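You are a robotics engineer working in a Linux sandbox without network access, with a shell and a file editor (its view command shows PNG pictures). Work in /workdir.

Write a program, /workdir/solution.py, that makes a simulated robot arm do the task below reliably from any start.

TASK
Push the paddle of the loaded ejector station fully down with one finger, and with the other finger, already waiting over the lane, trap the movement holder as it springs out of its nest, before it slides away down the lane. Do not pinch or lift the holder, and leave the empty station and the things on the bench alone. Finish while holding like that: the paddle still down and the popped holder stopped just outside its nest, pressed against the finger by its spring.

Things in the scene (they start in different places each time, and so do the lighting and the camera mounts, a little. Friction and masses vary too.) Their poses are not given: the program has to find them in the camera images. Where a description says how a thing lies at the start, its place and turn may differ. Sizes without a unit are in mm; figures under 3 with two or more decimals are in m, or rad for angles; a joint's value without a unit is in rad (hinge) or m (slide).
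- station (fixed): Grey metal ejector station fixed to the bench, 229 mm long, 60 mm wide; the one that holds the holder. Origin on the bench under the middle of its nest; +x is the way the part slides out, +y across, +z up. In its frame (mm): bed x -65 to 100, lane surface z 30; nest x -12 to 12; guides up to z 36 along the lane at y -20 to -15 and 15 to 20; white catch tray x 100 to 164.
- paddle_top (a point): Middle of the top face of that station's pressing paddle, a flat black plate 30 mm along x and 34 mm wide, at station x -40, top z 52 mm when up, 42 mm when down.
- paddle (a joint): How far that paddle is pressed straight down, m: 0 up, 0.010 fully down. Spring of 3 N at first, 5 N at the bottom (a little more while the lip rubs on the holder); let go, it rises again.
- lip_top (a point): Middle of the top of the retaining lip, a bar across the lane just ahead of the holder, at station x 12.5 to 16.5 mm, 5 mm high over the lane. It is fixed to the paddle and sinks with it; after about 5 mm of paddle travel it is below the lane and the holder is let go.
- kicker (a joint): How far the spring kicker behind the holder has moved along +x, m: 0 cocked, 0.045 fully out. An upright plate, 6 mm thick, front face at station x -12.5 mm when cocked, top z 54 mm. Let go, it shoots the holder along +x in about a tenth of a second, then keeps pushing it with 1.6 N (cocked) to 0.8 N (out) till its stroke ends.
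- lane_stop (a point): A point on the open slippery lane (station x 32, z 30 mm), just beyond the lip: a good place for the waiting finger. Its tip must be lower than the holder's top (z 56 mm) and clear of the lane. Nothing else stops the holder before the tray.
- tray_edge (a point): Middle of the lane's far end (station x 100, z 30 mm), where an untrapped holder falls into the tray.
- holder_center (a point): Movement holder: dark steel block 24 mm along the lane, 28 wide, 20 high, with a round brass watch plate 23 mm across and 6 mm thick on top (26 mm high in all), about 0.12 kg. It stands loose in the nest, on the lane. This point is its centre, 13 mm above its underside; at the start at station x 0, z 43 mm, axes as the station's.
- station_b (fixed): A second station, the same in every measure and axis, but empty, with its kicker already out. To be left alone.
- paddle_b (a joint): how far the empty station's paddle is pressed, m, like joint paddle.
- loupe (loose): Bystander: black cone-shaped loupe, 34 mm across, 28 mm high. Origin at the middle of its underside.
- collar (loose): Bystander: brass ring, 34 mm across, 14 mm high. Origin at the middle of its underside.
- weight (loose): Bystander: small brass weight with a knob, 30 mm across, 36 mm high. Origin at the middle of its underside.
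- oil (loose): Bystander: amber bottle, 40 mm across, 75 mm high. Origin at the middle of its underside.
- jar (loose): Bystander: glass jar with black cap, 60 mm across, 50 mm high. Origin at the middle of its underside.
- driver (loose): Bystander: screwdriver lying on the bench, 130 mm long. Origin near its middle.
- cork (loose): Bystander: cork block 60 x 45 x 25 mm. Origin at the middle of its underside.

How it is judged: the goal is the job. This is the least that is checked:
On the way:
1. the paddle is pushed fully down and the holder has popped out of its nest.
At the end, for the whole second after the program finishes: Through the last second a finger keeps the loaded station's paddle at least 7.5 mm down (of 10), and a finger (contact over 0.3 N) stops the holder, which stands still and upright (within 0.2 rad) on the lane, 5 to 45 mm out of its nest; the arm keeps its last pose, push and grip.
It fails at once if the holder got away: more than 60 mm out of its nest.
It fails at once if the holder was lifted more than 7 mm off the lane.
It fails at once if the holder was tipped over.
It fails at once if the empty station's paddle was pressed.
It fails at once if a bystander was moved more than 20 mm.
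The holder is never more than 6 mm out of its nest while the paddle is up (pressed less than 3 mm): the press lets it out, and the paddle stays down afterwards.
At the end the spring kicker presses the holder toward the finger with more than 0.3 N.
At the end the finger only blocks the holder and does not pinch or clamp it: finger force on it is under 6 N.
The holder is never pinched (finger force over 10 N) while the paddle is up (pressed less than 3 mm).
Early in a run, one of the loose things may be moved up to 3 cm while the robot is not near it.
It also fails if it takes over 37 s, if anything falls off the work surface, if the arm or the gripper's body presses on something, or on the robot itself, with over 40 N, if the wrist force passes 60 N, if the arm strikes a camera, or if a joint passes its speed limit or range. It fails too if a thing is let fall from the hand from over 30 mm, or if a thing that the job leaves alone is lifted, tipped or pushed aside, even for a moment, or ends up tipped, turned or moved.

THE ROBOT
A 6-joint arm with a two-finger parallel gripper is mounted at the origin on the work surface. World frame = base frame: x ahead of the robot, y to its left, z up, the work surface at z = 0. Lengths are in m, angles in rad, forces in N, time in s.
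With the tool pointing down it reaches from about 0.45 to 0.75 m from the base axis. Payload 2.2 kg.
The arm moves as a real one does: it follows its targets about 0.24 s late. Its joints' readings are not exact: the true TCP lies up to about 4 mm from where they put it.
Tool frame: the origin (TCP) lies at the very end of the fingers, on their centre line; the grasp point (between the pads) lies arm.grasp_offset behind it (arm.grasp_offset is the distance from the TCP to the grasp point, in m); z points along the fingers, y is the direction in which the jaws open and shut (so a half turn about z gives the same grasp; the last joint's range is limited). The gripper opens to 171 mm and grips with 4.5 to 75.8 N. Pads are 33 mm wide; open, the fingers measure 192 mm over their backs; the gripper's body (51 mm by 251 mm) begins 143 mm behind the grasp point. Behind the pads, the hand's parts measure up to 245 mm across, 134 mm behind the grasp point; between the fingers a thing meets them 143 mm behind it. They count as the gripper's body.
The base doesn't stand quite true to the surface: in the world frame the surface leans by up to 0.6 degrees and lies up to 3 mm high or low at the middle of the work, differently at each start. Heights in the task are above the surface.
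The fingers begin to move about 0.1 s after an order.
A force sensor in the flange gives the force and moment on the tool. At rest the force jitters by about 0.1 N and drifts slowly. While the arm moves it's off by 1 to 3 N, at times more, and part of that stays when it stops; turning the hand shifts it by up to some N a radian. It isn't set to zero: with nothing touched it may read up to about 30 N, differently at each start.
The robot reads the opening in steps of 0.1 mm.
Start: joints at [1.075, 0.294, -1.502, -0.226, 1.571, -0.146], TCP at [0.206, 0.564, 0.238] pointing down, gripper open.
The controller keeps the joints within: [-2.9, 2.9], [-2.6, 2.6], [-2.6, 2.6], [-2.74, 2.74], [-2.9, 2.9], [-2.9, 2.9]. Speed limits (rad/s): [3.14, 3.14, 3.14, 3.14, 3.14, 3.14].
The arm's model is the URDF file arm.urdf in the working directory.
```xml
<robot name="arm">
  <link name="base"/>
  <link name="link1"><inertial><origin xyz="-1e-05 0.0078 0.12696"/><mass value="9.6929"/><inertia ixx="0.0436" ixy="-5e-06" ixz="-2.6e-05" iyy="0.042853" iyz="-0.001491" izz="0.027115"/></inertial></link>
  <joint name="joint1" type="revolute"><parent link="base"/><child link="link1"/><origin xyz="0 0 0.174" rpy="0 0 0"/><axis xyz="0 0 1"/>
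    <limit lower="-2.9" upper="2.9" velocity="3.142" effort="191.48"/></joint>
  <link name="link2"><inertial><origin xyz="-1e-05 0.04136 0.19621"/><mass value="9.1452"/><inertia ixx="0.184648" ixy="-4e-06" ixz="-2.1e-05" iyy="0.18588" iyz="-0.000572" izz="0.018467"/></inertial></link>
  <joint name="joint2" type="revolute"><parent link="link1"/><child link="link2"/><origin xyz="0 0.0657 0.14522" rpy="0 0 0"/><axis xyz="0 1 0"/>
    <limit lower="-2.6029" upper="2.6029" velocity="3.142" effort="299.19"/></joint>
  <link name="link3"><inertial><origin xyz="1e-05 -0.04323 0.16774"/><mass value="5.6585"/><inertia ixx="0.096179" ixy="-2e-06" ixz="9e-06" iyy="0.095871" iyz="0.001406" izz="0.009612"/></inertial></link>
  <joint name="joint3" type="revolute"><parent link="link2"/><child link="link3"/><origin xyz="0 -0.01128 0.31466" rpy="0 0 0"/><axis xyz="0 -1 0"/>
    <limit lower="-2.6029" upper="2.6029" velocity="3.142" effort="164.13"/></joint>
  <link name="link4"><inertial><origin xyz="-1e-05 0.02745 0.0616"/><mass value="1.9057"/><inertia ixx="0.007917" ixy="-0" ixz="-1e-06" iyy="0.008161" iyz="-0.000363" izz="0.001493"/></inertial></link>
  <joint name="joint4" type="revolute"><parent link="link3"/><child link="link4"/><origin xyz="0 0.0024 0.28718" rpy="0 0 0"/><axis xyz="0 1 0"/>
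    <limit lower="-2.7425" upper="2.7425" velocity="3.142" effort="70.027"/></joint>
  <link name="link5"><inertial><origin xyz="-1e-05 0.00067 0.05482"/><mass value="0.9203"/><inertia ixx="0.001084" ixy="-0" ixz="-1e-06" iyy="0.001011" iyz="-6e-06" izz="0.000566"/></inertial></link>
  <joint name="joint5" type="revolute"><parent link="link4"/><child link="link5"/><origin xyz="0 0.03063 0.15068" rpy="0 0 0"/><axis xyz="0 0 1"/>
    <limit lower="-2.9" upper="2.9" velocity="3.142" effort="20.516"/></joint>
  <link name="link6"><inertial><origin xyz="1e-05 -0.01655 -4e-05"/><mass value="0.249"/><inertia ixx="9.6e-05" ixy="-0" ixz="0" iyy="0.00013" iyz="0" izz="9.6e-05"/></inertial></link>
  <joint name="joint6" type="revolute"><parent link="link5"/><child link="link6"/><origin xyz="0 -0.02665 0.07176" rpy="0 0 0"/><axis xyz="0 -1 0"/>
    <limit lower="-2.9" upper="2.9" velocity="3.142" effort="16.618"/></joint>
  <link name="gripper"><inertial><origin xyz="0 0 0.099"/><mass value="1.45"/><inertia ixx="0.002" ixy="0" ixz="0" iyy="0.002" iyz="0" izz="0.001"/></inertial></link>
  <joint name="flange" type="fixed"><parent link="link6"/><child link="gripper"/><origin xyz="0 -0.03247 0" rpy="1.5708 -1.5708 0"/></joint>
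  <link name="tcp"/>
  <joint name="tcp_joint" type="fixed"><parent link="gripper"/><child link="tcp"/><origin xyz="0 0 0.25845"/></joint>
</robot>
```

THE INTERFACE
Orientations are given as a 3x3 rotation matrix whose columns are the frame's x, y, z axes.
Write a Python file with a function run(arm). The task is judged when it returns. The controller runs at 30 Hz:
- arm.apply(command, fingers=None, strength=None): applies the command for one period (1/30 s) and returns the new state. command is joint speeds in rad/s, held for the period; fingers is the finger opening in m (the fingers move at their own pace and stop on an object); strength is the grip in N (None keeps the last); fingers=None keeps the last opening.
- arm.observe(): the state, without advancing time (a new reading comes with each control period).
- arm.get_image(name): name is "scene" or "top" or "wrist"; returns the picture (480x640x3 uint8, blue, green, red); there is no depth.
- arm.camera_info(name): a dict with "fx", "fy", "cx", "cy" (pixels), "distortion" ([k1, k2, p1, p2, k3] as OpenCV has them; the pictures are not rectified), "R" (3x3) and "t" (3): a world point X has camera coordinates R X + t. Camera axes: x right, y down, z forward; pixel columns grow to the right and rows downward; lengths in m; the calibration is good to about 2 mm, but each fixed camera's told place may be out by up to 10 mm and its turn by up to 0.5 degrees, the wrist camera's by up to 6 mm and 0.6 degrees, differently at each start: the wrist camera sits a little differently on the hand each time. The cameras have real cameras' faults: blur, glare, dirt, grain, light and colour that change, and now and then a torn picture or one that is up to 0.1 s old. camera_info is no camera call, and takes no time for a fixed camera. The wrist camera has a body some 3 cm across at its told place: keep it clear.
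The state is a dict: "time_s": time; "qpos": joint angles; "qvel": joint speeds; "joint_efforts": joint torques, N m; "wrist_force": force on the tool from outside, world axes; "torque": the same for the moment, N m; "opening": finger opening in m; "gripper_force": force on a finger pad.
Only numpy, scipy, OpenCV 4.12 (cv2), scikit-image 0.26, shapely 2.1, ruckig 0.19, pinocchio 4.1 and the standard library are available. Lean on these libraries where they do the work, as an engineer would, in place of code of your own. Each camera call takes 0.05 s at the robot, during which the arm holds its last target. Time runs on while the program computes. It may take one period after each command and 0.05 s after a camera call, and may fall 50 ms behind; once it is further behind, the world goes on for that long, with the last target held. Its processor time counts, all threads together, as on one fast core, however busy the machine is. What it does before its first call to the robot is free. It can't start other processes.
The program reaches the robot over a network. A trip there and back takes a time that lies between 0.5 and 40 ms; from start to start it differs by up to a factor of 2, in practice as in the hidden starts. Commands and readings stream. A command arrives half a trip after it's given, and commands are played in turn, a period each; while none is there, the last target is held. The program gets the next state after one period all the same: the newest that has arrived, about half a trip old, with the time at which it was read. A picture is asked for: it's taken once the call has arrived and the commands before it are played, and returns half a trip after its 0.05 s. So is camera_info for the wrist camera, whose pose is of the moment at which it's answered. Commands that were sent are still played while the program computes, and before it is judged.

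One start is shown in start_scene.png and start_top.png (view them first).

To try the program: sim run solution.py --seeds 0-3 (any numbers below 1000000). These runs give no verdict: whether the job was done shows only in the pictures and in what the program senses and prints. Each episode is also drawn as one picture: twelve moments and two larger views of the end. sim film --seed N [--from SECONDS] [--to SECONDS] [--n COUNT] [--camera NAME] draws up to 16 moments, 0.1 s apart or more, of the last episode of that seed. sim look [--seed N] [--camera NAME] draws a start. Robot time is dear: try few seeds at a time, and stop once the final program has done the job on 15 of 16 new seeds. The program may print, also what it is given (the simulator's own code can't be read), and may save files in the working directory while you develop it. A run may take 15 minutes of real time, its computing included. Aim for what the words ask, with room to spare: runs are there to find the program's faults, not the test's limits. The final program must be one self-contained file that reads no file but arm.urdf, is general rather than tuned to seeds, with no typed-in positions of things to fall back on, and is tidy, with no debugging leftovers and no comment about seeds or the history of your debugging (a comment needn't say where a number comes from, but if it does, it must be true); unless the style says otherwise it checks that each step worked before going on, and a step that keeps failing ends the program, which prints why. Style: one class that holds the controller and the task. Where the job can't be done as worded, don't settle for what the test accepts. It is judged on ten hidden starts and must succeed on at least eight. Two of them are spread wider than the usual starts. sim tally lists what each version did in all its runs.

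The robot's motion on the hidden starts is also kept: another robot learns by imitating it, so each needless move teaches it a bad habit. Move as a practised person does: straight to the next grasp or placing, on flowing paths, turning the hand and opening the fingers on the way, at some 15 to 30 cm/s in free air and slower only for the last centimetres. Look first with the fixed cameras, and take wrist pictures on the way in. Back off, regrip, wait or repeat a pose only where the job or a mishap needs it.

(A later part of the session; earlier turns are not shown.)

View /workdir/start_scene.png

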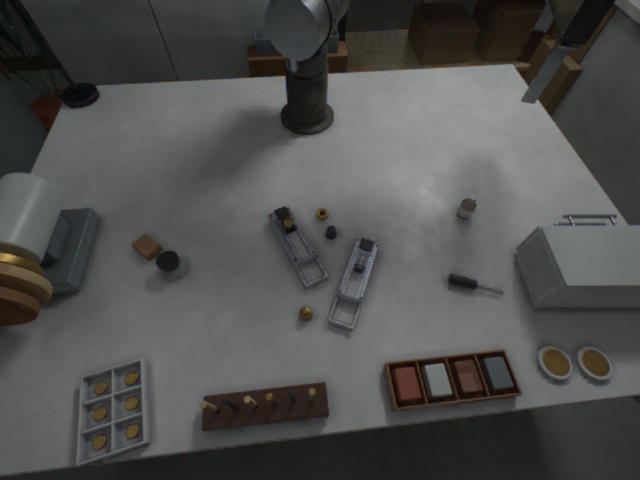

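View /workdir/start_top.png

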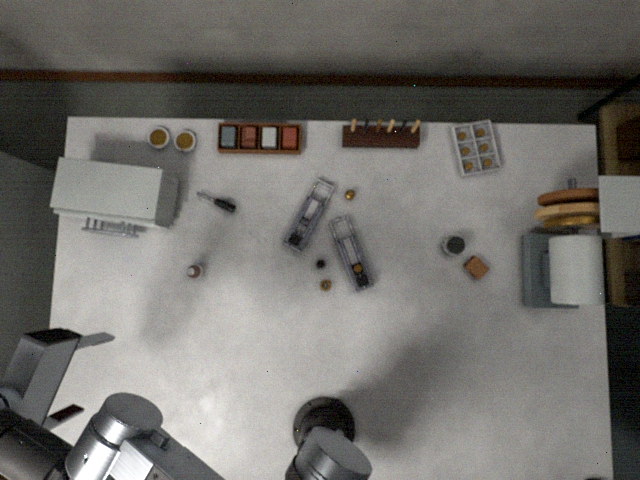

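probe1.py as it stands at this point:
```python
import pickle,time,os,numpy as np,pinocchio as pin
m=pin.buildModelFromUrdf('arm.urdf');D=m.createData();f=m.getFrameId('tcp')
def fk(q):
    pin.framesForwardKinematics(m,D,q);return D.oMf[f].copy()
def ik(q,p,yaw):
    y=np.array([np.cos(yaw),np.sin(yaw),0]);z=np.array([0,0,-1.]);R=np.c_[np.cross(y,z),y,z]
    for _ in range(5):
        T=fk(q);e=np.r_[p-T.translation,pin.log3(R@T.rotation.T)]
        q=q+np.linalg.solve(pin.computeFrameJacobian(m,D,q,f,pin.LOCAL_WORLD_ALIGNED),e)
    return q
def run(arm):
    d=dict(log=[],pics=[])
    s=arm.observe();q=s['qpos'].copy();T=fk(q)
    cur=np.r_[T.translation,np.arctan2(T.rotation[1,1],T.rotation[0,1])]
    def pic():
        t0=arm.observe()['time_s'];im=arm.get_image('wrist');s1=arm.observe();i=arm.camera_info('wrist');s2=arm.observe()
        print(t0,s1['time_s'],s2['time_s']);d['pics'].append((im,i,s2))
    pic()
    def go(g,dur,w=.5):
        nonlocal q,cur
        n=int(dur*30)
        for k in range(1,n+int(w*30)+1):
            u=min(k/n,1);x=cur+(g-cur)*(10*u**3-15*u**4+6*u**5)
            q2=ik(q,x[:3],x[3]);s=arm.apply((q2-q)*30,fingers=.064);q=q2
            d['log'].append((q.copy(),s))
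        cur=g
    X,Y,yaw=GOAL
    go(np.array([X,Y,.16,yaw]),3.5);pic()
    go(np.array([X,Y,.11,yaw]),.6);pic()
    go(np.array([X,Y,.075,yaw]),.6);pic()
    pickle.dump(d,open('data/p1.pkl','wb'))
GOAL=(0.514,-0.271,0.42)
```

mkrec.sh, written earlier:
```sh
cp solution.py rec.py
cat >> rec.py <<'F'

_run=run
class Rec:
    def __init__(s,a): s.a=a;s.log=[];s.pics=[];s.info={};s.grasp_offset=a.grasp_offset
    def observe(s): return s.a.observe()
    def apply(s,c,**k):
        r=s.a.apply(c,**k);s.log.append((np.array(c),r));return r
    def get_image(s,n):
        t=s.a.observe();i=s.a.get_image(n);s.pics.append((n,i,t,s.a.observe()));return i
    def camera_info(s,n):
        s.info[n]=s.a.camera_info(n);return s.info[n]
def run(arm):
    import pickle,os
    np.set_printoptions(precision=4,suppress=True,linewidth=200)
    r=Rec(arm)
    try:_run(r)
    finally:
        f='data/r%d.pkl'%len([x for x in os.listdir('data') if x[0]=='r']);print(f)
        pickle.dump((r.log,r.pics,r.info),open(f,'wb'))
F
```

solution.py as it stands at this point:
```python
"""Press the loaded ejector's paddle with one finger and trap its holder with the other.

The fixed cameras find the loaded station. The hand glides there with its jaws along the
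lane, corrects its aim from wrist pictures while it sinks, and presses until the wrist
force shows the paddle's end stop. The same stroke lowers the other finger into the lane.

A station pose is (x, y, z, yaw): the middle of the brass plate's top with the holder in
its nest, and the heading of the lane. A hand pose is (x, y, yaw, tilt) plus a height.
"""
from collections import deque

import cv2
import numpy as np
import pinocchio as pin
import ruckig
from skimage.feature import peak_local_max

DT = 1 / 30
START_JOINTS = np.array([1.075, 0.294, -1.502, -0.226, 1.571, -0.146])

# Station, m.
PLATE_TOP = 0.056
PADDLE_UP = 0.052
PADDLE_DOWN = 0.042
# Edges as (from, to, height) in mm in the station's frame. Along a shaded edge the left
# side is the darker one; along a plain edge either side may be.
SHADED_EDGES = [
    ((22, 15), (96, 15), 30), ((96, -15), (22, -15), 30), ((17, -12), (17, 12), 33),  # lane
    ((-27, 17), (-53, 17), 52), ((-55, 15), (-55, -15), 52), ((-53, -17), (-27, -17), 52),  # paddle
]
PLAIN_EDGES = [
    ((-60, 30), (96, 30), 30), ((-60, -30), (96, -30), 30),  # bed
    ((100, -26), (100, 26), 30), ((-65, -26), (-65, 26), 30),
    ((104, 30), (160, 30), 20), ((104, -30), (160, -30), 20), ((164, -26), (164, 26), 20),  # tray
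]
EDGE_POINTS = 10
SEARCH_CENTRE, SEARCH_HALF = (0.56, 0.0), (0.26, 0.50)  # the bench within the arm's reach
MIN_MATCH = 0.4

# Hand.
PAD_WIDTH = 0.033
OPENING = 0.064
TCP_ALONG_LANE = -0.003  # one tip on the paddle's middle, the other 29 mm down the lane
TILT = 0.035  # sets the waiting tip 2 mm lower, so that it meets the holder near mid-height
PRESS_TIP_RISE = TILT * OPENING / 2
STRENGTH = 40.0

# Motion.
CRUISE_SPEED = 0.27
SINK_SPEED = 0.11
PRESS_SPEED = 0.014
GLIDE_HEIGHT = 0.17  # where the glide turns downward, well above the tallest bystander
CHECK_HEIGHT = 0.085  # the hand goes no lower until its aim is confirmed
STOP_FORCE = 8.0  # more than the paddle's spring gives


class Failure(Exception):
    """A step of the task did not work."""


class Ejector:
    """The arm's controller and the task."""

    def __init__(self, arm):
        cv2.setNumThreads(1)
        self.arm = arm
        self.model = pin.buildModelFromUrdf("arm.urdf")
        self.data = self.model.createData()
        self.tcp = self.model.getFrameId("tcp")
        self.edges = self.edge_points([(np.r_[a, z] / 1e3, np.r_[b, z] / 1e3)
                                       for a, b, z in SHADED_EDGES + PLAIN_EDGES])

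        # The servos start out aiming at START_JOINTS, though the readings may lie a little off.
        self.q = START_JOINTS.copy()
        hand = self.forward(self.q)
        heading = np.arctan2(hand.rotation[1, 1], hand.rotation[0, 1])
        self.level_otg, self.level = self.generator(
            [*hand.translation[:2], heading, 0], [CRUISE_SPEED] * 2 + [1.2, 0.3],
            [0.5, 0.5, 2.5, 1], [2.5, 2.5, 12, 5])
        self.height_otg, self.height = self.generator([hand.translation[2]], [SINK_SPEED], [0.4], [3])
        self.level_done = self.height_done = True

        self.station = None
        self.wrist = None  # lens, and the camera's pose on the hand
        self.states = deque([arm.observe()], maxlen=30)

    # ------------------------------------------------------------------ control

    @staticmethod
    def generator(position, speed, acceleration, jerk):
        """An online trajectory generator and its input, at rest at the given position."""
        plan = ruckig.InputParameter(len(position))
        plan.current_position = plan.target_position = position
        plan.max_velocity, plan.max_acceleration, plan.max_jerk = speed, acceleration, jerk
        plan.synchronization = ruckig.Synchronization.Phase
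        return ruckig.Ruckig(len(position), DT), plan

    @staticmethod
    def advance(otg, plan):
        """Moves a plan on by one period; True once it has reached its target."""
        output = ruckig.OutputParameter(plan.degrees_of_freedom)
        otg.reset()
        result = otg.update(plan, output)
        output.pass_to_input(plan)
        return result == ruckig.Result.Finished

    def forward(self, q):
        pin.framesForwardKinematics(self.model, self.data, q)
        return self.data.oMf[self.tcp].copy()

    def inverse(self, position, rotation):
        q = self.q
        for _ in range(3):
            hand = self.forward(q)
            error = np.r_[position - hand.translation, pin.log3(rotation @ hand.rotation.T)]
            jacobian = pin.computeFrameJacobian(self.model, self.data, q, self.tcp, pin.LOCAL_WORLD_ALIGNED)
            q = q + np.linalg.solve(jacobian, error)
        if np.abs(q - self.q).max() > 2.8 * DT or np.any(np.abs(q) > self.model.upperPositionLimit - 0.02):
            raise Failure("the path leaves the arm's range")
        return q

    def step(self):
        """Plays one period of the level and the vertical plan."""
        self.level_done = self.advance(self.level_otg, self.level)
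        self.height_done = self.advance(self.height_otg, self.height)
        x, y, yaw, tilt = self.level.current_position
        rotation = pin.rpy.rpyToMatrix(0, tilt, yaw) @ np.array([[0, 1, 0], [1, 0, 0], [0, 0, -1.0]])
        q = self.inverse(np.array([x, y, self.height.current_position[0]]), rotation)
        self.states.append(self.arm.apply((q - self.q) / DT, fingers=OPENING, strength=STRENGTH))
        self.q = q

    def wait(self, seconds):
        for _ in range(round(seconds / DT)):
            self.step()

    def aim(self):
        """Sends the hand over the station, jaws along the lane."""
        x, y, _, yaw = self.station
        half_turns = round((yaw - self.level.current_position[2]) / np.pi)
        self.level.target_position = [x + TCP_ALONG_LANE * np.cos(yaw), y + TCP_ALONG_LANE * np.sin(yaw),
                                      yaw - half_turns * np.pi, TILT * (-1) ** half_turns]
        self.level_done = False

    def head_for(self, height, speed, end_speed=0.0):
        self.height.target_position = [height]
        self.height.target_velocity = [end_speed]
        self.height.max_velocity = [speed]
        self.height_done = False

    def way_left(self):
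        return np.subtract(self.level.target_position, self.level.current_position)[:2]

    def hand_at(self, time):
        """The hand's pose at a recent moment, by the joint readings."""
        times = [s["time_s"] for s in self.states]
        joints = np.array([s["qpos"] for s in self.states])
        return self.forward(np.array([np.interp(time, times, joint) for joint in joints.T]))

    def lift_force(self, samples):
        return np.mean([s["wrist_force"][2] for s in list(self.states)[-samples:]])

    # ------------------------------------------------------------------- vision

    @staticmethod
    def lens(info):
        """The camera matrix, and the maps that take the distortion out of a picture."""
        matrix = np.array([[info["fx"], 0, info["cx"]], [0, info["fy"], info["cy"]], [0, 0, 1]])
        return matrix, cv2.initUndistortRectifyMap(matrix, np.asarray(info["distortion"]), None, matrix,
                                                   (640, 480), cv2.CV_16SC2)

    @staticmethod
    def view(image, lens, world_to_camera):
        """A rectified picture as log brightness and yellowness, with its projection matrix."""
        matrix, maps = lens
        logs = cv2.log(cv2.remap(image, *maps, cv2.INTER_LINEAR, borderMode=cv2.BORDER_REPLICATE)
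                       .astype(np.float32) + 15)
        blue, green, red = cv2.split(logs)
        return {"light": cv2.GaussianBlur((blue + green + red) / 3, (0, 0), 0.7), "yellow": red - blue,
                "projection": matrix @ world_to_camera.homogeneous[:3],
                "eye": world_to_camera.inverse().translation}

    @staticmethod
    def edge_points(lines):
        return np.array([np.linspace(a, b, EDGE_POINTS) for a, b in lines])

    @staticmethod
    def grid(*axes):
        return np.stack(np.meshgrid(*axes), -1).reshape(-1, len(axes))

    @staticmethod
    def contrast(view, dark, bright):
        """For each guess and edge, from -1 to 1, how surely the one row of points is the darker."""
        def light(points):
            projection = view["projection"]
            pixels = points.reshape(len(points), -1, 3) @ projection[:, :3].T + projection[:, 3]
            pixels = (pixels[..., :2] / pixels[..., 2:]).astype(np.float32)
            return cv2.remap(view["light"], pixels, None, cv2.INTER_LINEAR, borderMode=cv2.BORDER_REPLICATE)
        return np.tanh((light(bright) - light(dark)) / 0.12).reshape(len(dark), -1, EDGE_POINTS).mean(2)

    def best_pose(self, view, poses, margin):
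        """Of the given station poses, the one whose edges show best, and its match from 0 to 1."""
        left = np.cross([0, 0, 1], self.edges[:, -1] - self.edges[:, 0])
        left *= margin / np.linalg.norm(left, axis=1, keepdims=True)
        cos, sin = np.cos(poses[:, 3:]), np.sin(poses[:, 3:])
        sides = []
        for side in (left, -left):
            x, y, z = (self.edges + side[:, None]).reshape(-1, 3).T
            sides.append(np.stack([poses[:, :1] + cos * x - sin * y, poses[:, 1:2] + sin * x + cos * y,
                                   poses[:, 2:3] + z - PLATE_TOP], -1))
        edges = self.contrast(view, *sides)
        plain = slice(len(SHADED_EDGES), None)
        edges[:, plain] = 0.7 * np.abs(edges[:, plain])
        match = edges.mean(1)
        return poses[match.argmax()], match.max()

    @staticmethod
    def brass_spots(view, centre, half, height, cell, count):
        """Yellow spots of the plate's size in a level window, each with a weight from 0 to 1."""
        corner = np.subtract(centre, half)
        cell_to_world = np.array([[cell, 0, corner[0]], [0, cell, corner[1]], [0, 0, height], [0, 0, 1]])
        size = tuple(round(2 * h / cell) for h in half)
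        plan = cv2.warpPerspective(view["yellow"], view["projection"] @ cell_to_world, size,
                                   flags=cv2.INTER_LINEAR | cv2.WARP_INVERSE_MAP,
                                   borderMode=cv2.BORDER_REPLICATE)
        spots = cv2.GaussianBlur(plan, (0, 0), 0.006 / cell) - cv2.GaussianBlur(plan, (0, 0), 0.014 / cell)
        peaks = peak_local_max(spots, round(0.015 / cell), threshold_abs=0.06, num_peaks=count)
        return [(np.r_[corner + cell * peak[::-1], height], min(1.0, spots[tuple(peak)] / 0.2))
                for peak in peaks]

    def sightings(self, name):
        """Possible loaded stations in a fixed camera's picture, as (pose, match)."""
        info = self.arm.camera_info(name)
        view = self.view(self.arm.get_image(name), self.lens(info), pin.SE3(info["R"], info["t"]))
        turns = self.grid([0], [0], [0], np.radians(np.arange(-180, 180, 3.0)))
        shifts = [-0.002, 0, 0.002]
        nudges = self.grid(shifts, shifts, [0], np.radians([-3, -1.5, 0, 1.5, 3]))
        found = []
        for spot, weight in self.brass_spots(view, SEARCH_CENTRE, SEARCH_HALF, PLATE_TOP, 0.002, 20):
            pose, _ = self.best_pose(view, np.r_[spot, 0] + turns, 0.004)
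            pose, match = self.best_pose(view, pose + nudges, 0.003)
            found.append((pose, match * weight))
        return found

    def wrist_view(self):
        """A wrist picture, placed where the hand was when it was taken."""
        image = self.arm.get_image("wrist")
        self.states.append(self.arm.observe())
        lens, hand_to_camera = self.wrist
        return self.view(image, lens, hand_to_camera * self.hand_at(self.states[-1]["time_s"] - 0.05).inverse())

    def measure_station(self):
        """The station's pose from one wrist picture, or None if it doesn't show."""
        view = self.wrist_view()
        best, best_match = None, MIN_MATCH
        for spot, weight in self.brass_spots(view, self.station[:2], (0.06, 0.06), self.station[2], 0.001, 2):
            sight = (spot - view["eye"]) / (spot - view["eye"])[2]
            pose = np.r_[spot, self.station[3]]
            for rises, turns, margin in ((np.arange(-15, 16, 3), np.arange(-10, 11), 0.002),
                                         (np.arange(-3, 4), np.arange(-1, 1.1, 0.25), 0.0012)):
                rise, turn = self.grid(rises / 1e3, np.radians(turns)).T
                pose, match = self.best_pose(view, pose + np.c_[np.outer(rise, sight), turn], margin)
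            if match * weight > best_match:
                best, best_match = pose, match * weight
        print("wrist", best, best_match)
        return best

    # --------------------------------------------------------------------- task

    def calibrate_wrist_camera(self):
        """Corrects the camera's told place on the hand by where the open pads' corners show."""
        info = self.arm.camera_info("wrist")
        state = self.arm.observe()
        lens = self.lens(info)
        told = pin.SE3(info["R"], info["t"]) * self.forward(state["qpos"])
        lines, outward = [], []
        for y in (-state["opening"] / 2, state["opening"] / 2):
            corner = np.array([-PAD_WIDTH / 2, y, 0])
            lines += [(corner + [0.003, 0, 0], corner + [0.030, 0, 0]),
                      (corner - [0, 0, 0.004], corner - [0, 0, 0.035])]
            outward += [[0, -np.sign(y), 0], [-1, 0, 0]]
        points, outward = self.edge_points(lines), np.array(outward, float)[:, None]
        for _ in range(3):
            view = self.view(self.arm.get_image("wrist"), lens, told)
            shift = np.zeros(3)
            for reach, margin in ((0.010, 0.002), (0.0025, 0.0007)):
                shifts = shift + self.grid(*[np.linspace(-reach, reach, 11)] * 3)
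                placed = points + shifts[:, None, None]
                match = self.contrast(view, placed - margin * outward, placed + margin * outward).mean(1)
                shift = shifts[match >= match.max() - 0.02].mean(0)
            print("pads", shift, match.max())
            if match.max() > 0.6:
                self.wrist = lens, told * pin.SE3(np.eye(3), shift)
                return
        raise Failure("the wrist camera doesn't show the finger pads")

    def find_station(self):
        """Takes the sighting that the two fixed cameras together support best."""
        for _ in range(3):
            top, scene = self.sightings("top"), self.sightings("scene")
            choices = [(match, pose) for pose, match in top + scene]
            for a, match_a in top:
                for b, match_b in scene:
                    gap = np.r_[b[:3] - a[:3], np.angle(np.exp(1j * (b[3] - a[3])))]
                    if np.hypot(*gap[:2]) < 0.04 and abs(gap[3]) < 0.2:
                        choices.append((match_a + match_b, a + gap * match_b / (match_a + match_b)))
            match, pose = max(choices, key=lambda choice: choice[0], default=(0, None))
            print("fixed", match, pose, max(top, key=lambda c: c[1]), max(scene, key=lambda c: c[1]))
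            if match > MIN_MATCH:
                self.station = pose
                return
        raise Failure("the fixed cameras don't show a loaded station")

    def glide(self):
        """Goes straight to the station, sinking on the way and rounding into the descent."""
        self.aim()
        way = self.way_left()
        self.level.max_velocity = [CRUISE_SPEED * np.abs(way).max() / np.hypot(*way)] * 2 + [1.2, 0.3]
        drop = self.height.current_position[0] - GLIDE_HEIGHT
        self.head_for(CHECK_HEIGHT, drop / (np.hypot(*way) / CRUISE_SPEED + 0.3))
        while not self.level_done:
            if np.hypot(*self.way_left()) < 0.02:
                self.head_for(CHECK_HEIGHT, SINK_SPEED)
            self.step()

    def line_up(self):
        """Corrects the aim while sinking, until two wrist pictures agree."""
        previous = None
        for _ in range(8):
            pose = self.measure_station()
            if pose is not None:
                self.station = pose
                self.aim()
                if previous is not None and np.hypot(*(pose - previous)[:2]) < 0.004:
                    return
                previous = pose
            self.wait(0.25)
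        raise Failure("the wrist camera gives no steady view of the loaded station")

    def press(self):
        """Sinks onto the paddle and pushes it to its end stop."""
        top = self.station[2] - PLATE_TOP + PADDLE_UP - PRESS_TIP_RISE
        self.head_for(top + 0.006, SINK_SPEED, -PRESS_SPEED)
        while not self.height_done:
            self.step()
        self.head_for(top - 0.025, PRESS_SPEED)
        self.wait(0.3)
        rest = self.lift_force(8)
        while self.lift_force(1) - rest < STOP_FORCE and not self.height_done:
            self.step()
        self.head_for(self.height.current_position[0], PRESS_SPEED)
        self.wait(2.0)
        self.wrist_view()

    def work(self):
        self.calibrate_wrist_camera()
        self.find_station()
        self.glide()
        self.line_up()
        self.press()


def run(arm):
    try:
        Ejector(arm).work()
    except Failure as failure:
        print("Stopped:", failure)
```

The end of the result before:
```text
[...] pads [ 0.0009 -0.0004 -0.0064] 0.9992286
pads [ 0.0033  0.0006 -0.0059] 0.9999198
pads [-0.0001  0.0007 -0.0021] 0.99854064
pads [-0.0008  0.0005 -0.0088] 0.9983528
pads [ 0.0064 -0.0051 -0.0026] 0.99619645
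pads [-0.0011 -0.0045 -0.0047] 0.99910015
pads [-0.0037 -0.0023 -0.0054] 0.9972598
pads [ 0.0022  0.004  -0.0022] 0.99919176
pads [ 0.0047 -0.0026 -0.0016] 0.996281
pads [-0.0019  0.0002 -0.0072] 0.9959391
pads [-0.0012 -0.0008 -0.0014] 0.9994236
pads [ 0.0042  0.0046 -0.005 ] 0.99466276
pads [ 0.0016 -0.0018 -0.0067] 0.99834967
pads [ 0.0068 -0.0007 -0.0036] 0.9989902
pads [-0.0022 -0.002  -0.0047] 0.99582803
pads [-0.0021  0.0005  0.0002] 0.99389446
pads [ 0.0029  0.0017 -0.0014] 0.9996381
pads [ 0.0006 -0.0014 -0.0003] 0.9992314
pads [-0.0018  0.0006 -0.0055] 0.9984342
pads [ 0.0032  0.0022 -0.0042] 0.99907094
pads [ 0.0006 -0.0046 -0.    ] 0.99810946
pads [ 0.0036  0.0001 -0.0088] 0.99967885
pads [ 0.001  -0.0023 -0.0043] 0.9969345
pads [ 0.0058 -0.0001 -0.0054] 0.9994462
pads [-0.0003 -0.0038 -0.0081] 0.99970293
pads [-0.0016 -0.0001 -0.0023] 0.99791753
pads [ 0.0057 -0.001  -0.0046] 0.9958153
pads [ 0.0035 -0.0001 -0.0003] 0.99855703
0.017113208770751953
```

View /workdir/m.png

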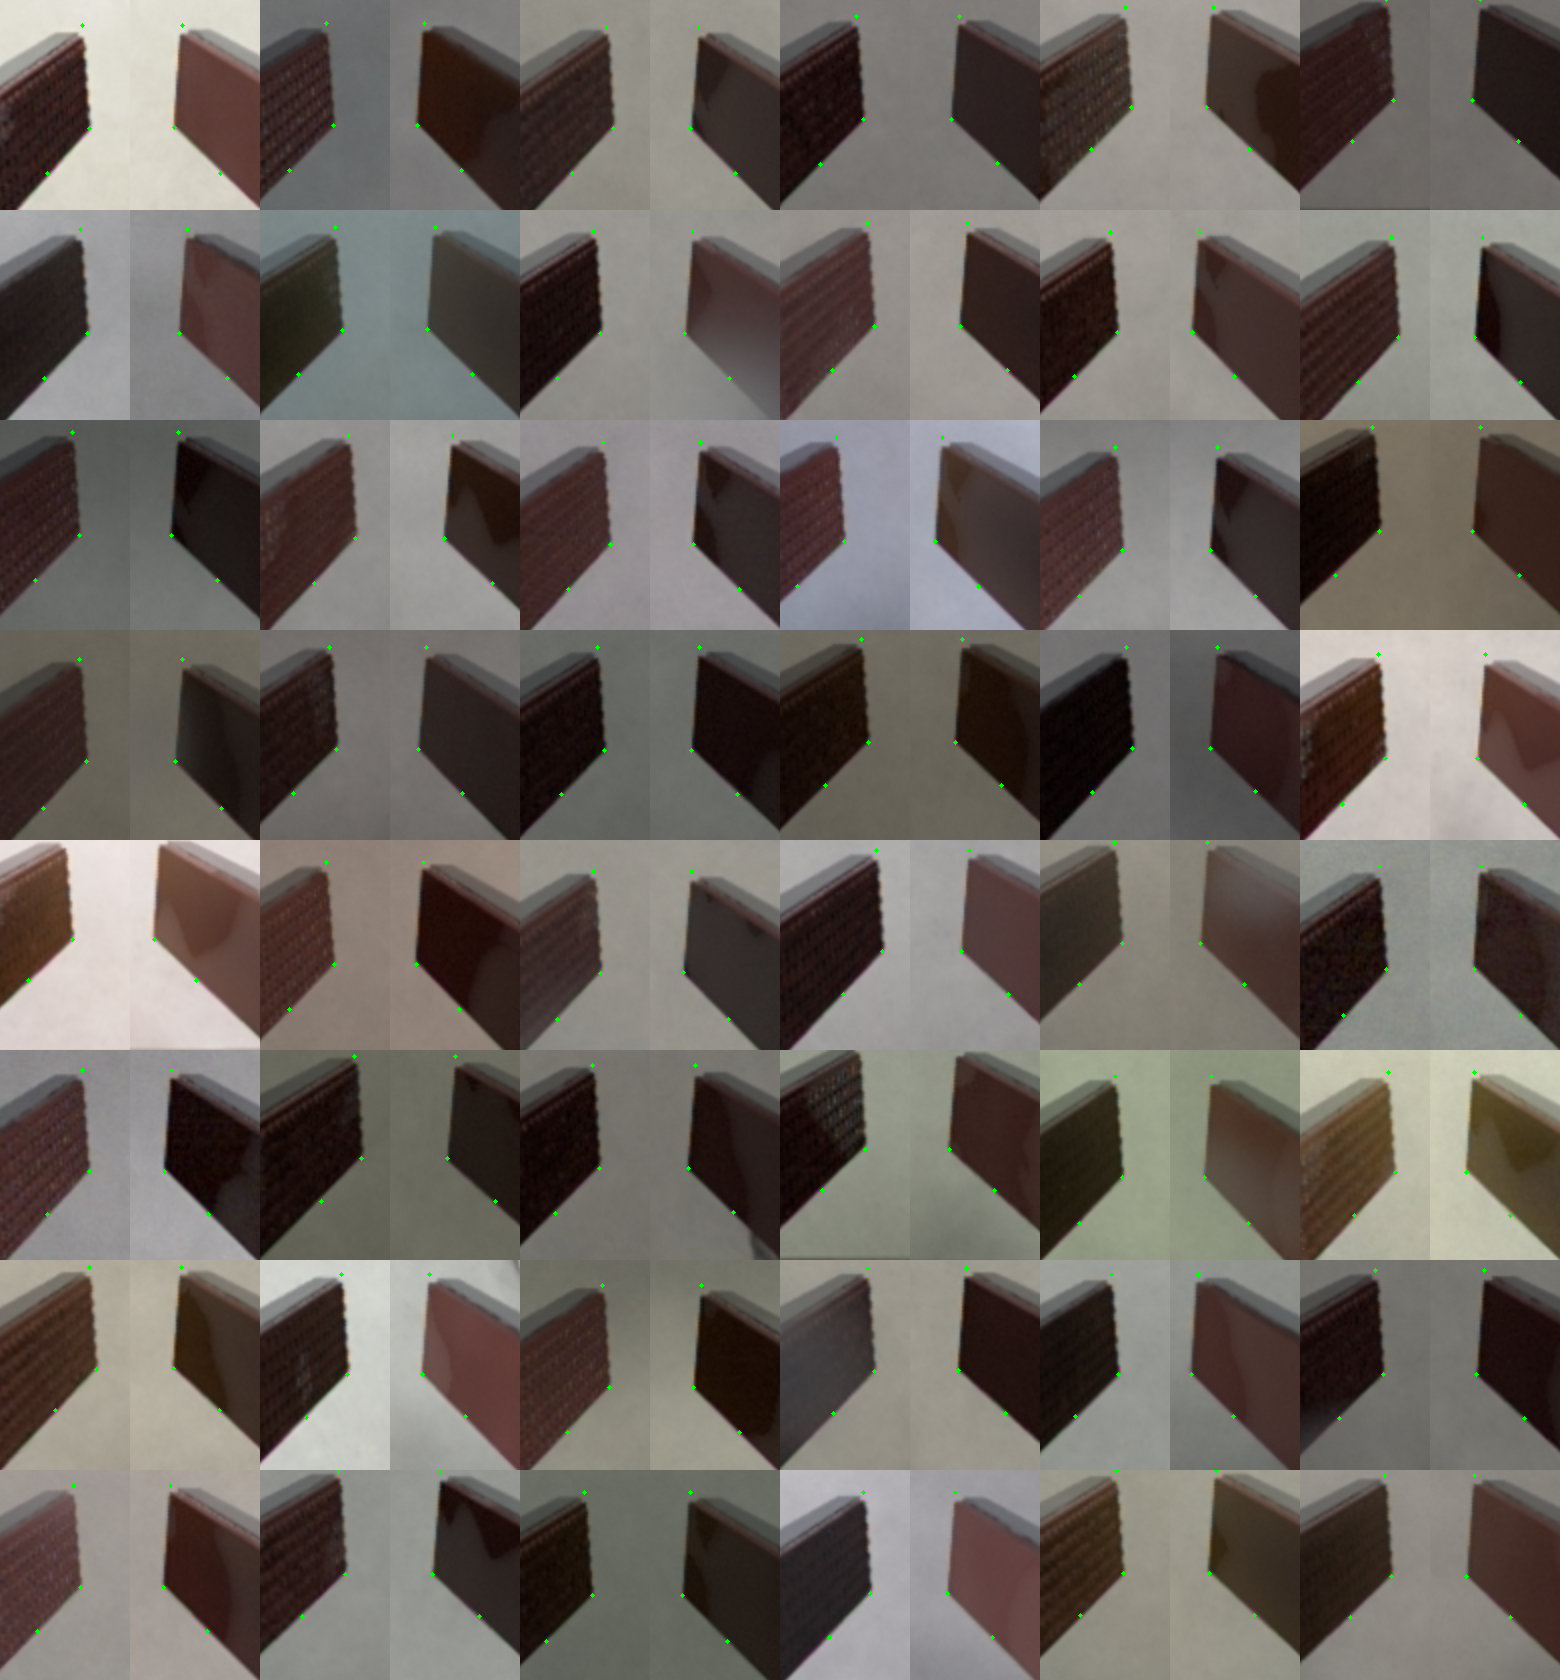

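```bash
cd /workdir; python - <<'E'
s=open('solution.py').read()
s=s.replace("PAD_WIDTH = 0.033\n","PAD_CORNER = np.array([-0.0154, -0.0006, -0.0045])  # how a pad's far corner shows, from the middle of its tip\n")
s=s.replace("corner = np.array([-PAD_WIDTH / 2, y, 0])","corner = PAD_CORNER + [0, y, 0]").replace("corner + [0.030, 0, 0]","corner + [0.027, 0, 0]")
open('solution.py','w').write(s)
E
sh mkrec.sh; sim run rec.py --seeds 1
cat > an.py <<'E'
import pickle,numpy as np,cv2,sys,solution as S
from probe1 import fk
np.set_printoptions(precision=1,suppress=True,linewidth=200)
log,pics,info=pickle.load(open(f'data/r{sys.argv[1]}.pkl','rb'))
q=S.START_JOINTS+np.cumsum([c for c,s in log],0)/30
t0=float(sys.argv[2]);st=int(sys.argv[3])
for k in range(1,len(log),st):
    s=log[k][1];p=log[k-1][1]
    if s['time_s']>t0: print('%.2f'%s['time_s'],fk(q[k]).translation*1e3,fk(s['qpos']).translation*1e3,'v %.0f'%(np.linalg.norm(fk(s['qpos']).translation-fk(p['qpos']).translation)/(s['time_s']-p['time_s']+1e-9)*1e3),s['wrist_force'],'%.1f %.1f'%(s['opening']*1e3,s['gripper_force']))
print([(n,a['time_s'],b['time_s']) for n,i,a,b in pics])
ims=[cv2.resize(p[1][140:360,180:560],None,fx=2,fy=2,interpolation=cv2.INTER_CUBIC) for p in pics[3:]]
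cv2.imwrite('m.png',np.vstack(ims))
E
python an.py 0 3 2
```

View /workdir/m.png

```text
seed 1: ran (11.12 s)
  peaks (forces smoothed over 0.04 s; joint_speed as a share of its limit): {'wrist_N': 59.48, 'joint_speed': 0.29}
  printed:
    pads [-0.002  -0.0037  0.0001] 0.999276
    fixed 1.2838802 [ 0.5217 -0.2768  0.056   0.4451] (array([ 0.514 , -0.27  ,  0.056 ,  0.4451]), np.float32(0.66365916)) (array([ 0.53  , -0.284 ,  0.056 ,  0.4451]), np.float32(0.620221))
    wrist [ 0.5235 -0.2869  0.047   0.4407] 0.5210254
    wrist [ 0.5235 -0.2869  0.047   0.4407] 0.5403389
    data/r0.pkl
seed 1 drawn, picture: /workdir/pics/film_4_1.png
1 run
3.02 [432.4 -72.1 186. ] [411.5 -11.9 191.5] v 268 [ 2.9 -8.3 -4.1] 64.1 0.0
3.09 [438.3 -89.  184.7] [417.3 -28.7 190.2] v 267 [ 2.1 -7.2 -6.2] 64.1 0.0
3.16 [ 444.2 -105.8  183.4] [423.2 -45.5 189. ] v 267 [ 3.6 -8.5 -4.2] 64.1 0.0
3.23 [ 450.1 -122.7  182.2] [429.  -62.3 187.7] v 268 [ 3.9 -6.9 -5.4] 64.1 0.0
3.29 [ 456.  -139.6  180.9] [434.8 -79.1 186.5] v 267 [ 3.2 -6.4 -5.2] 64.1 0.0
3.36 [ 461.9 -156.4  179.6] [440.7 -95.9 185.2] v 268 [ 0.8 -7.2 -4.4] 64.1 0.0
3.42 [ 467.8 -173.3  178.4] [ 446.5 -112.8  183.9] v 268 [ 4.1 -6.5 -3.9] 64.1 0.0
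3.49 [ 473.7 -190.2  177.1] [ 452.4 -129.6  182.6] v 268 [ 2.5 -7.9 -5.8] 64.1 0.0
3.56 [ 479.6 -206.9  175.8] [ 458.2 -146.5  181.3] v 269 [ 1.6 -7.5 -5. ] 64.1 0.0
3.62 [ 485.5 -222.8  174.6] [ 464.1 -163.3  180. ] v 269 [ 3.1 -7.4 -6.1] 64.1 0.0
3.69 [ 491.4 -237.1  173.3] [ 469.9 -180.1  178.6] v 266 [ 1.6 -7.8 -5.4] 64.1 0.0
3.76 [ 497.3 -249.4  172. ] [ 475.7 -196.6  177.2] v 262 [ 3.5 -6.6 -5.3] 64.1 0.0
3.83 [ 503.2 -259.4  170.8] [ 481.6 -212.5  175.9] v 253 [ 3.1 -7.8 -5.2] 64.1 0.0
3.89 [ 508.9 -267.2  169.5] [ 487.7 -227.2  174.7] v 234 [ 2.  -7.9 -4. ] 64.1 0.0
3.96 [ 513.8 -272.8  167.7] [ 493.4 -240.1  173.2] v 205 [ 1.5 -7.5 -6.1] 64.1 0.0
4.03 [ 517.1 -276.1  164.7] [ 499.  -251.   171.6] v 179 [ 1.  -7.3 -5. ] 64.1 0.0
4.09 [ 518.6 -277.6  159.9] [ 504.4 -259.9  170. ] v 151 [ 3.2 -7.7 -4.6] 64.1 0.0
4.16 [ 519.  -278.   153.4] [ 509.  -266.7  167.9] v 118 [ 3.7 -7.5 -3.1] 64.1 0.0
4.22 [ 519.  -278.1  146.2] [ 512.3 -271.2  164.5] v 94 [ 3.5 -7.7 -4.4] 64.1 0.0
4.34 [ 519.1 -278.2  138.9] [ 516.1 -275.3  156.2] v 88 [ 2.9 -7.1 -3.9] 64.1 0.0
4.41 [ 519.3 -279.   131.6] [ 517.  -276.3  151.2] v 72 [ 2.4 -6.6 -3.6] 64.1 0.0
4.47 [ 519.6 -281.1  124.2] [ 518.4 -277.4  147.1] v 68 [ 2.9 -7.1 -3.1] 64.1 0.0
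4.54 [ 519.9 -283.7  116.9] [ 519.2 -278.2  141.6] v 91 [ 3.5 -6.5 -2.9] 64.1 0.0
4.67 [ 520.2 -286.1  109.6] [ 519.  -280.3  128.1] v 114 [ 3.7 -7.1 -5. ] 64.1 0.0
4.73 [ 520.5 -287.7  102.2] [ 518.6 -281.5  121.7] v 89 [ 2.9 -6.5 -4.4] 64.1 0.0
4.80 [ 520.8 -288.1   94.9] [ 519.7 -283.5  117.3] v 74 [ 3.2 -6.3 -3.2] 64.1 0.0
4.87 [ 520.8 -288.1   87.6] [ 520.6 -285.8  112.2] v 90 [ 3.3 -6.9 -3.2] 64.1 0.0
4.93 [ 520.8 -288.1   80.2] [ 520.7 -287.   105.3] v 109 [ 2.5 -7.1 -3.8] 64.1 0.0
5.00 [ 520.8 -288.1   72.9] [ 520.4 -287.5   97.7] v 115 [ 1.9 -7.5 -3.5] 64.1 0.0
5.07 [ 520.8 -288.1   65.6] [ 520.5 -287.9   90.4] v 108 [ 2.3 -7.3 -4. ] 64.1 0.0
5.13 [ 520.8 -288.1   59. ] [ 520.6 -288.1   83.3] v 108 [ 3.6 -6.7 -3.6] 64.1 0.0
5.20 [ 520.8 -288.1   53.9] [ 520.7 -288.3   76.1] v 109 [ 2.8 -6.5 -3.8] 64.1 0.0
5.27 [ 520.8 -288.1   50.6] [ 520.6 -288.3   68.9] v 106 [ 3.1 -6.5 -5. ] 64.1 0.0
5.33 [ 520.8 -288.1   49. ] [ 520.3 -288.1   62.2] v 97 [ 2.1 -7.1 -4.6] 64.1 0.0
5.40 [ 520.8 -288.1   48.7] [ 520.1 -288.    56.8] v 76 [ 2.6 -7.5 -4.7] 64.1 0.0
5.47 [ 520.8 -288.1   48.8] [ 520.1 -287.9   53. ] v 50 [ 2.5 -6.8 -4.6] 64.1 0.0
5.53 [ 520.8 -288.1   48.5] [ 520.1 -288.    51.1] v 24 [ 0.6 -4.4 -0.9] 64.1 1.5
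5.60 [ 520.8 -288.1   47.6] [ 520.1 -288.    49.9] v 13 [-0.5 -4.1 -1.5] 64.1 1.6
5.67 [ 520.8 -288.1   47. ] [ 520.6 -288.4   49.7] v 10 [-0.2 -5.  -0.7] 64.1 1.6
5.73 [ 520.8 -288.1   47.3] [ 520.9 -288.7   49.4] v 8 [-0.  -4.5 -0.1] 64.1 1.7
5.80 [ 520.8 -288.1   48.2] [ 520.9 -288.6   48.6] v 12 [ 0.9 -5.5 -0.6] 64.1 1.7
5.87 [ 520.8 -288.1   48.8] [ 520.9 -288.6   48.2] v 5 [ 1.5 -5.7 -0.6] 64.1 1.8
5.93 [ 520.8 -288.1   48.3] [ 520.9 -288.6   48.1] v 2 [ 1.1 -5.7 -0.9] 64.1 1.6
6.00 [ 520.8 -288.1   47.4] [ 520.9 -288.6   48.1] v 0 [ 0.5 -5.8 -0.4] 64.1 1.8
6.07 [ 520.8 -288.1   47. ] [ 520.9 -288.6   48.1] v 0 [ 1.1 -5.7 -0.7] 64.1 1.6
6.13 [ 520.8 -288.1   47.5] [ 520.9 -288.6   48.1] v 0 [ 1.6 -5.8 -0.6] 64.1 1.7
6.20 [ 520.8 -288.1   48.4] [ 520.9 -288.6   48. ] v 2 [ 1.6 -5.9 -0.2] 64.1 1.8
6.27 [ 520.8 -288.1   48.8] [ 520.8 -288.6   47.9] v 2 [ 2.5 -6.8 -1.8] 64.1 1.2
6.33 [ 520.8 -288.1   48.2] [ 521.4 -288.1   48. ] v 24 [ 3.3 -6.6 -2.5] 64.1 1.4
6.40 [ 520.8 -288.1   47.3] [ 521.4 -288.    48. ] v 3 [ 4.3 -6.4 -1.5] 64.1 2.0
6.47 [ 520.8 -288.1   47. ] [ 521.4 -288.    48. ] v 2 [ 4.9 -6.7 -2.2] 64.1 1.7
6.53 [ 520.8 -288.1   47.7] [ 521.4 -288.    48. ] v 1 [ 5.6 -6.5 -2.1] 64.1 2.0
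6.60 [ 520.8 -288.1   48.5] [ 521.4 -288.    48. ] v 1 [ 6.3 -6.6 -2.1] 64.1 1.9
6.67 [ 520.8 -288.1   48.7] [ 521.4 -288.    48. ] v 0 [ 6.4 -6.7 -1.5] 63.9 1.9
6.73 [ 520.8 -288.1   48. ] [ 521.4 -288.    48. ] v 0 [ 6.6 -6.8 -1.8] 63.9 1.9
6.80 [ 520.8 -288.1   47.2] [ 521.1 -288.    47.9] v 5 [ 6.9 -6.4 -2.1] 63.9 2.2
6.87 [ 520.8 -288.1   47.1] [ 521.1 -288.    47.9] v 1 [ 7.2 -6.1 -1.6] 63.9 2.0
6.93 [ 520.8 -288.1   47.9] [ 521.1 -287.9   47.8] v 0 [ 7.5 -6.2 -1.4] 63.9 2.2
7.00 [ 520.8 -288.1   48.7] [ 521.  -287.9   47.8] v 1 [ 8.  -6.3 -0.9] 63.9 2.3
7.07 [ 520.8 -288.1   48.6] [ 521.  -288.    47.8] v 0 [ 7.9 -6.3 -1. ] 63.9 2.3
7.13 [ 520.8 -288.1   47.8] [ 521.  -287.9   47.8] v 0 [ 7.9 -6.3 -0.8] 63.9 2.3
7.20 [ 520.8 -288.1   46.9] [ 521.  -288.    47.8] v 1 [ 7.8 -6.3 -0.7] 63.9 2.4
7.27 [ 520.8 -288.1   45.9] [ 520.9 -288.    47.8] v 0 [ 7.9 -6.  -0.4] 63.9 2.4
7.33 [ 520.8 -288.1   45. ] [ 520.9 -288.    47.8] v 1 [ 7.9 -5.9 -0.1] 63.9 2.5
7.40 [ 520.8 -288.1   44.1] [ 520.9 -288.    47.4] v 8 [ 7.1 -5.5  1. ] 63.9 2.4
7.47 [ 520.8 -288.1   43.1] [ 520.9 -288.    46.6] v 13 [ 6.9 -5.5  1.3] 63.9 2.6
7.53 [ 520.8 -288.1   42.2] [ 520.9 -288.    45.6] v 15 [ 6.9 -5.3  1. ] 63.9 2.7
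7.60 [ 520.8 -288.1   41.3] [ 520.9 -288.    44.7] v 13 [ 7.2 -5.   1.4] 63.9 2.8
7.67 [ 520.8 -288.1   40.3] [ 520.9 -288.    43.8] v 13 [ 7.3 -5.8  1.6] 63.9 2.9
7.73 [ 520.8 -288.1   39.4] [ 520.9 -288.    42.8] v 14 [ 7.2 -5.1  2.4] 63.9 3.0
7.80 [ 520.8 -288.1   38.5] [ 521.  -288.2   42.6] v 3 [ 0.1  1.2 16. ] 64.1 9.5
7.87 [ 520.8 -288.1   38. ] [ 521.1 -288.4   42.4] v 3 [-5.8  6.9 26.6] 64.1 15.1
7.93 [ 520.8 -288.1   38.4] [ 521.2 -288.6   42.3] v 3 [-11.1  11.7  36.9] 64.1 20.2
8.00 [ 520.8 -288.1   38.9] [ 521.3 -288.7   42.2] v 2 [-15.1  15.8  45.1] 64.2 24.1
8.07 [ 520.8 -288.1   38.9] [ 521.3 -288.7   42.1] v 1 [-16.5  17.1  47.2] 64.2 25.3
8.13 [ 520.8 -288.1   38.9] [ 521.3 -288.8   42.1] v 0 [-16.5  17.   47.2] 64.2 25.2
8.20 [ 520.8 -288.1   38.9] [ 521.3 -288.7   42.1] v 1 [-16.4  17.   47.1] 64.2 25.2
8.27 [ 520.8 -288.1   38.9] [ 521.3 -288.7   42.1] v 0 [-16.5  16.8  46.9] 64.2 25.2
8.33 [ 520.8 -288.1   38.9] [ 521.3 -288.7   42.1] v 1 [-16.4  16.8  47.2] 64.2 25.2
8.40 [ 520.8 -288.1   38.9] [ 521.3 -288.7   42.1] v 0 [-16.4  16.9  47.3] 64.2 25.2
8.47 [ 520.8 -288.1   38.9] [ 521.3 -288.7   42.1] v 0 [-16.4  16.8  47.2] 64.2 25.2
8.53 [ 520.8 -288.1   38.9] [ 521.3 -288.7   42.1] v 0 [-16.6  16.8  47.3] 64.2 25.2
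8.60 [ 520.8 -288.1   38.9] [ 521.3 -288.7   42.1] v 0 [-16.6  17.   47.1] 64.2 25.2
8.67 [ 520.8 -288.1   38.9] [ 521.3 -288.7   42.1] v 0 [-16.7  17.   47.3] 64.2 25.2
8.73 [ 520.8 -288.1   38.9] [ 521.3 -288.7   42.1] v 0 [-16.4  16.9  47.1] 64.2 25.2
8.80 [ 520.8 -288.1   38.9] [ 521.3 -288.7   42.1] v 0 [-16.7  16.9  47. ] 64.2 25.2
8.87 [ 520.8 -288.1   38.9] [ 521.3 -288.7   42.1] v 0 [-16.7  16.9  47.4] 64.2 25.2
8.93 [ 520.8 -288.1   38.9] [ 521.3 -288.7   42.1] v 1 [-16.6  16.8  47.2] 64.2 25.2
9.00 [ 520.8 -288.1   38.9] [ 521.3 -288.7   42.1] v 0 [-16.5  16.8  47.4] 64.2 25.2
9.07 [ 520.8 -288.1   38.9] [ 521.3 -288.7   42.1] v 0 [-16.7  17.   47.2] 64.2 25.2
9.13 [ 520.8 -288.1   38.9] [ 521.3 -288.7   42.1] v 0 [-16.6  16.9  47.1] 64.2 25.2
9.20 [ 520.8 -288.1   38.9] [ 521.3 -288.7   42.1] v 0 [-16.6  17.   47.1] 64.2 25.2
9.27 [ 520.8 -288.1   38.9] [ 521.3 -288.7   42.1] v 1 [-16.4  17.   47.3] 64.2 25.2
9.33 [ 520.8 -288.1   38.9] [ 521.3 -288.7   42.1] v 0 [-16.5  16.9  47.3] 64.2 25.2
9.40 [ 520.8 -288.1   38.9] [ 521.3 -288.8   42.1] v 0 [-16.5  16.9  47.1] 64.2 25.2
9.47 [ 520.8 -288.1   38.9] [ 521.3 -288.7   42.1] v 0 [-16.4  16.9  47.3] 64.2 25.2
9.53 [ 520.8 -288.1   38.9] [ 521.3 -288.8   42.1] v 1 [-16.7  16.8  47.2] 64.2 25.2
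9.60 [ 520.8 -288.1   38.9] [ 521.3 -288.8   42.1] v 0 [-16.4  16.9  47.3] 64.2 25.2
9.67 [ 520.8 -288.1   38.9] [ 521.3 -288.7   42.1] v 0 [-16.5  17.   47.2] 64.2 25.2
9.73 [ 520.8 -288.1   38.9] [ 521.3 -288.7   42.1] v 0 [-16.6  16.9  47.3] 64.2 25.2
[('wrist', 0.0, 0.0583), ('top', 0.0583, 0.1083), ('scene', 0.1083, 0.1583), ('wrist', 4.225, 4.275), ('wrist', 4.5417, 4.6), ('wrist', 9.7667, 9.8167)]
```

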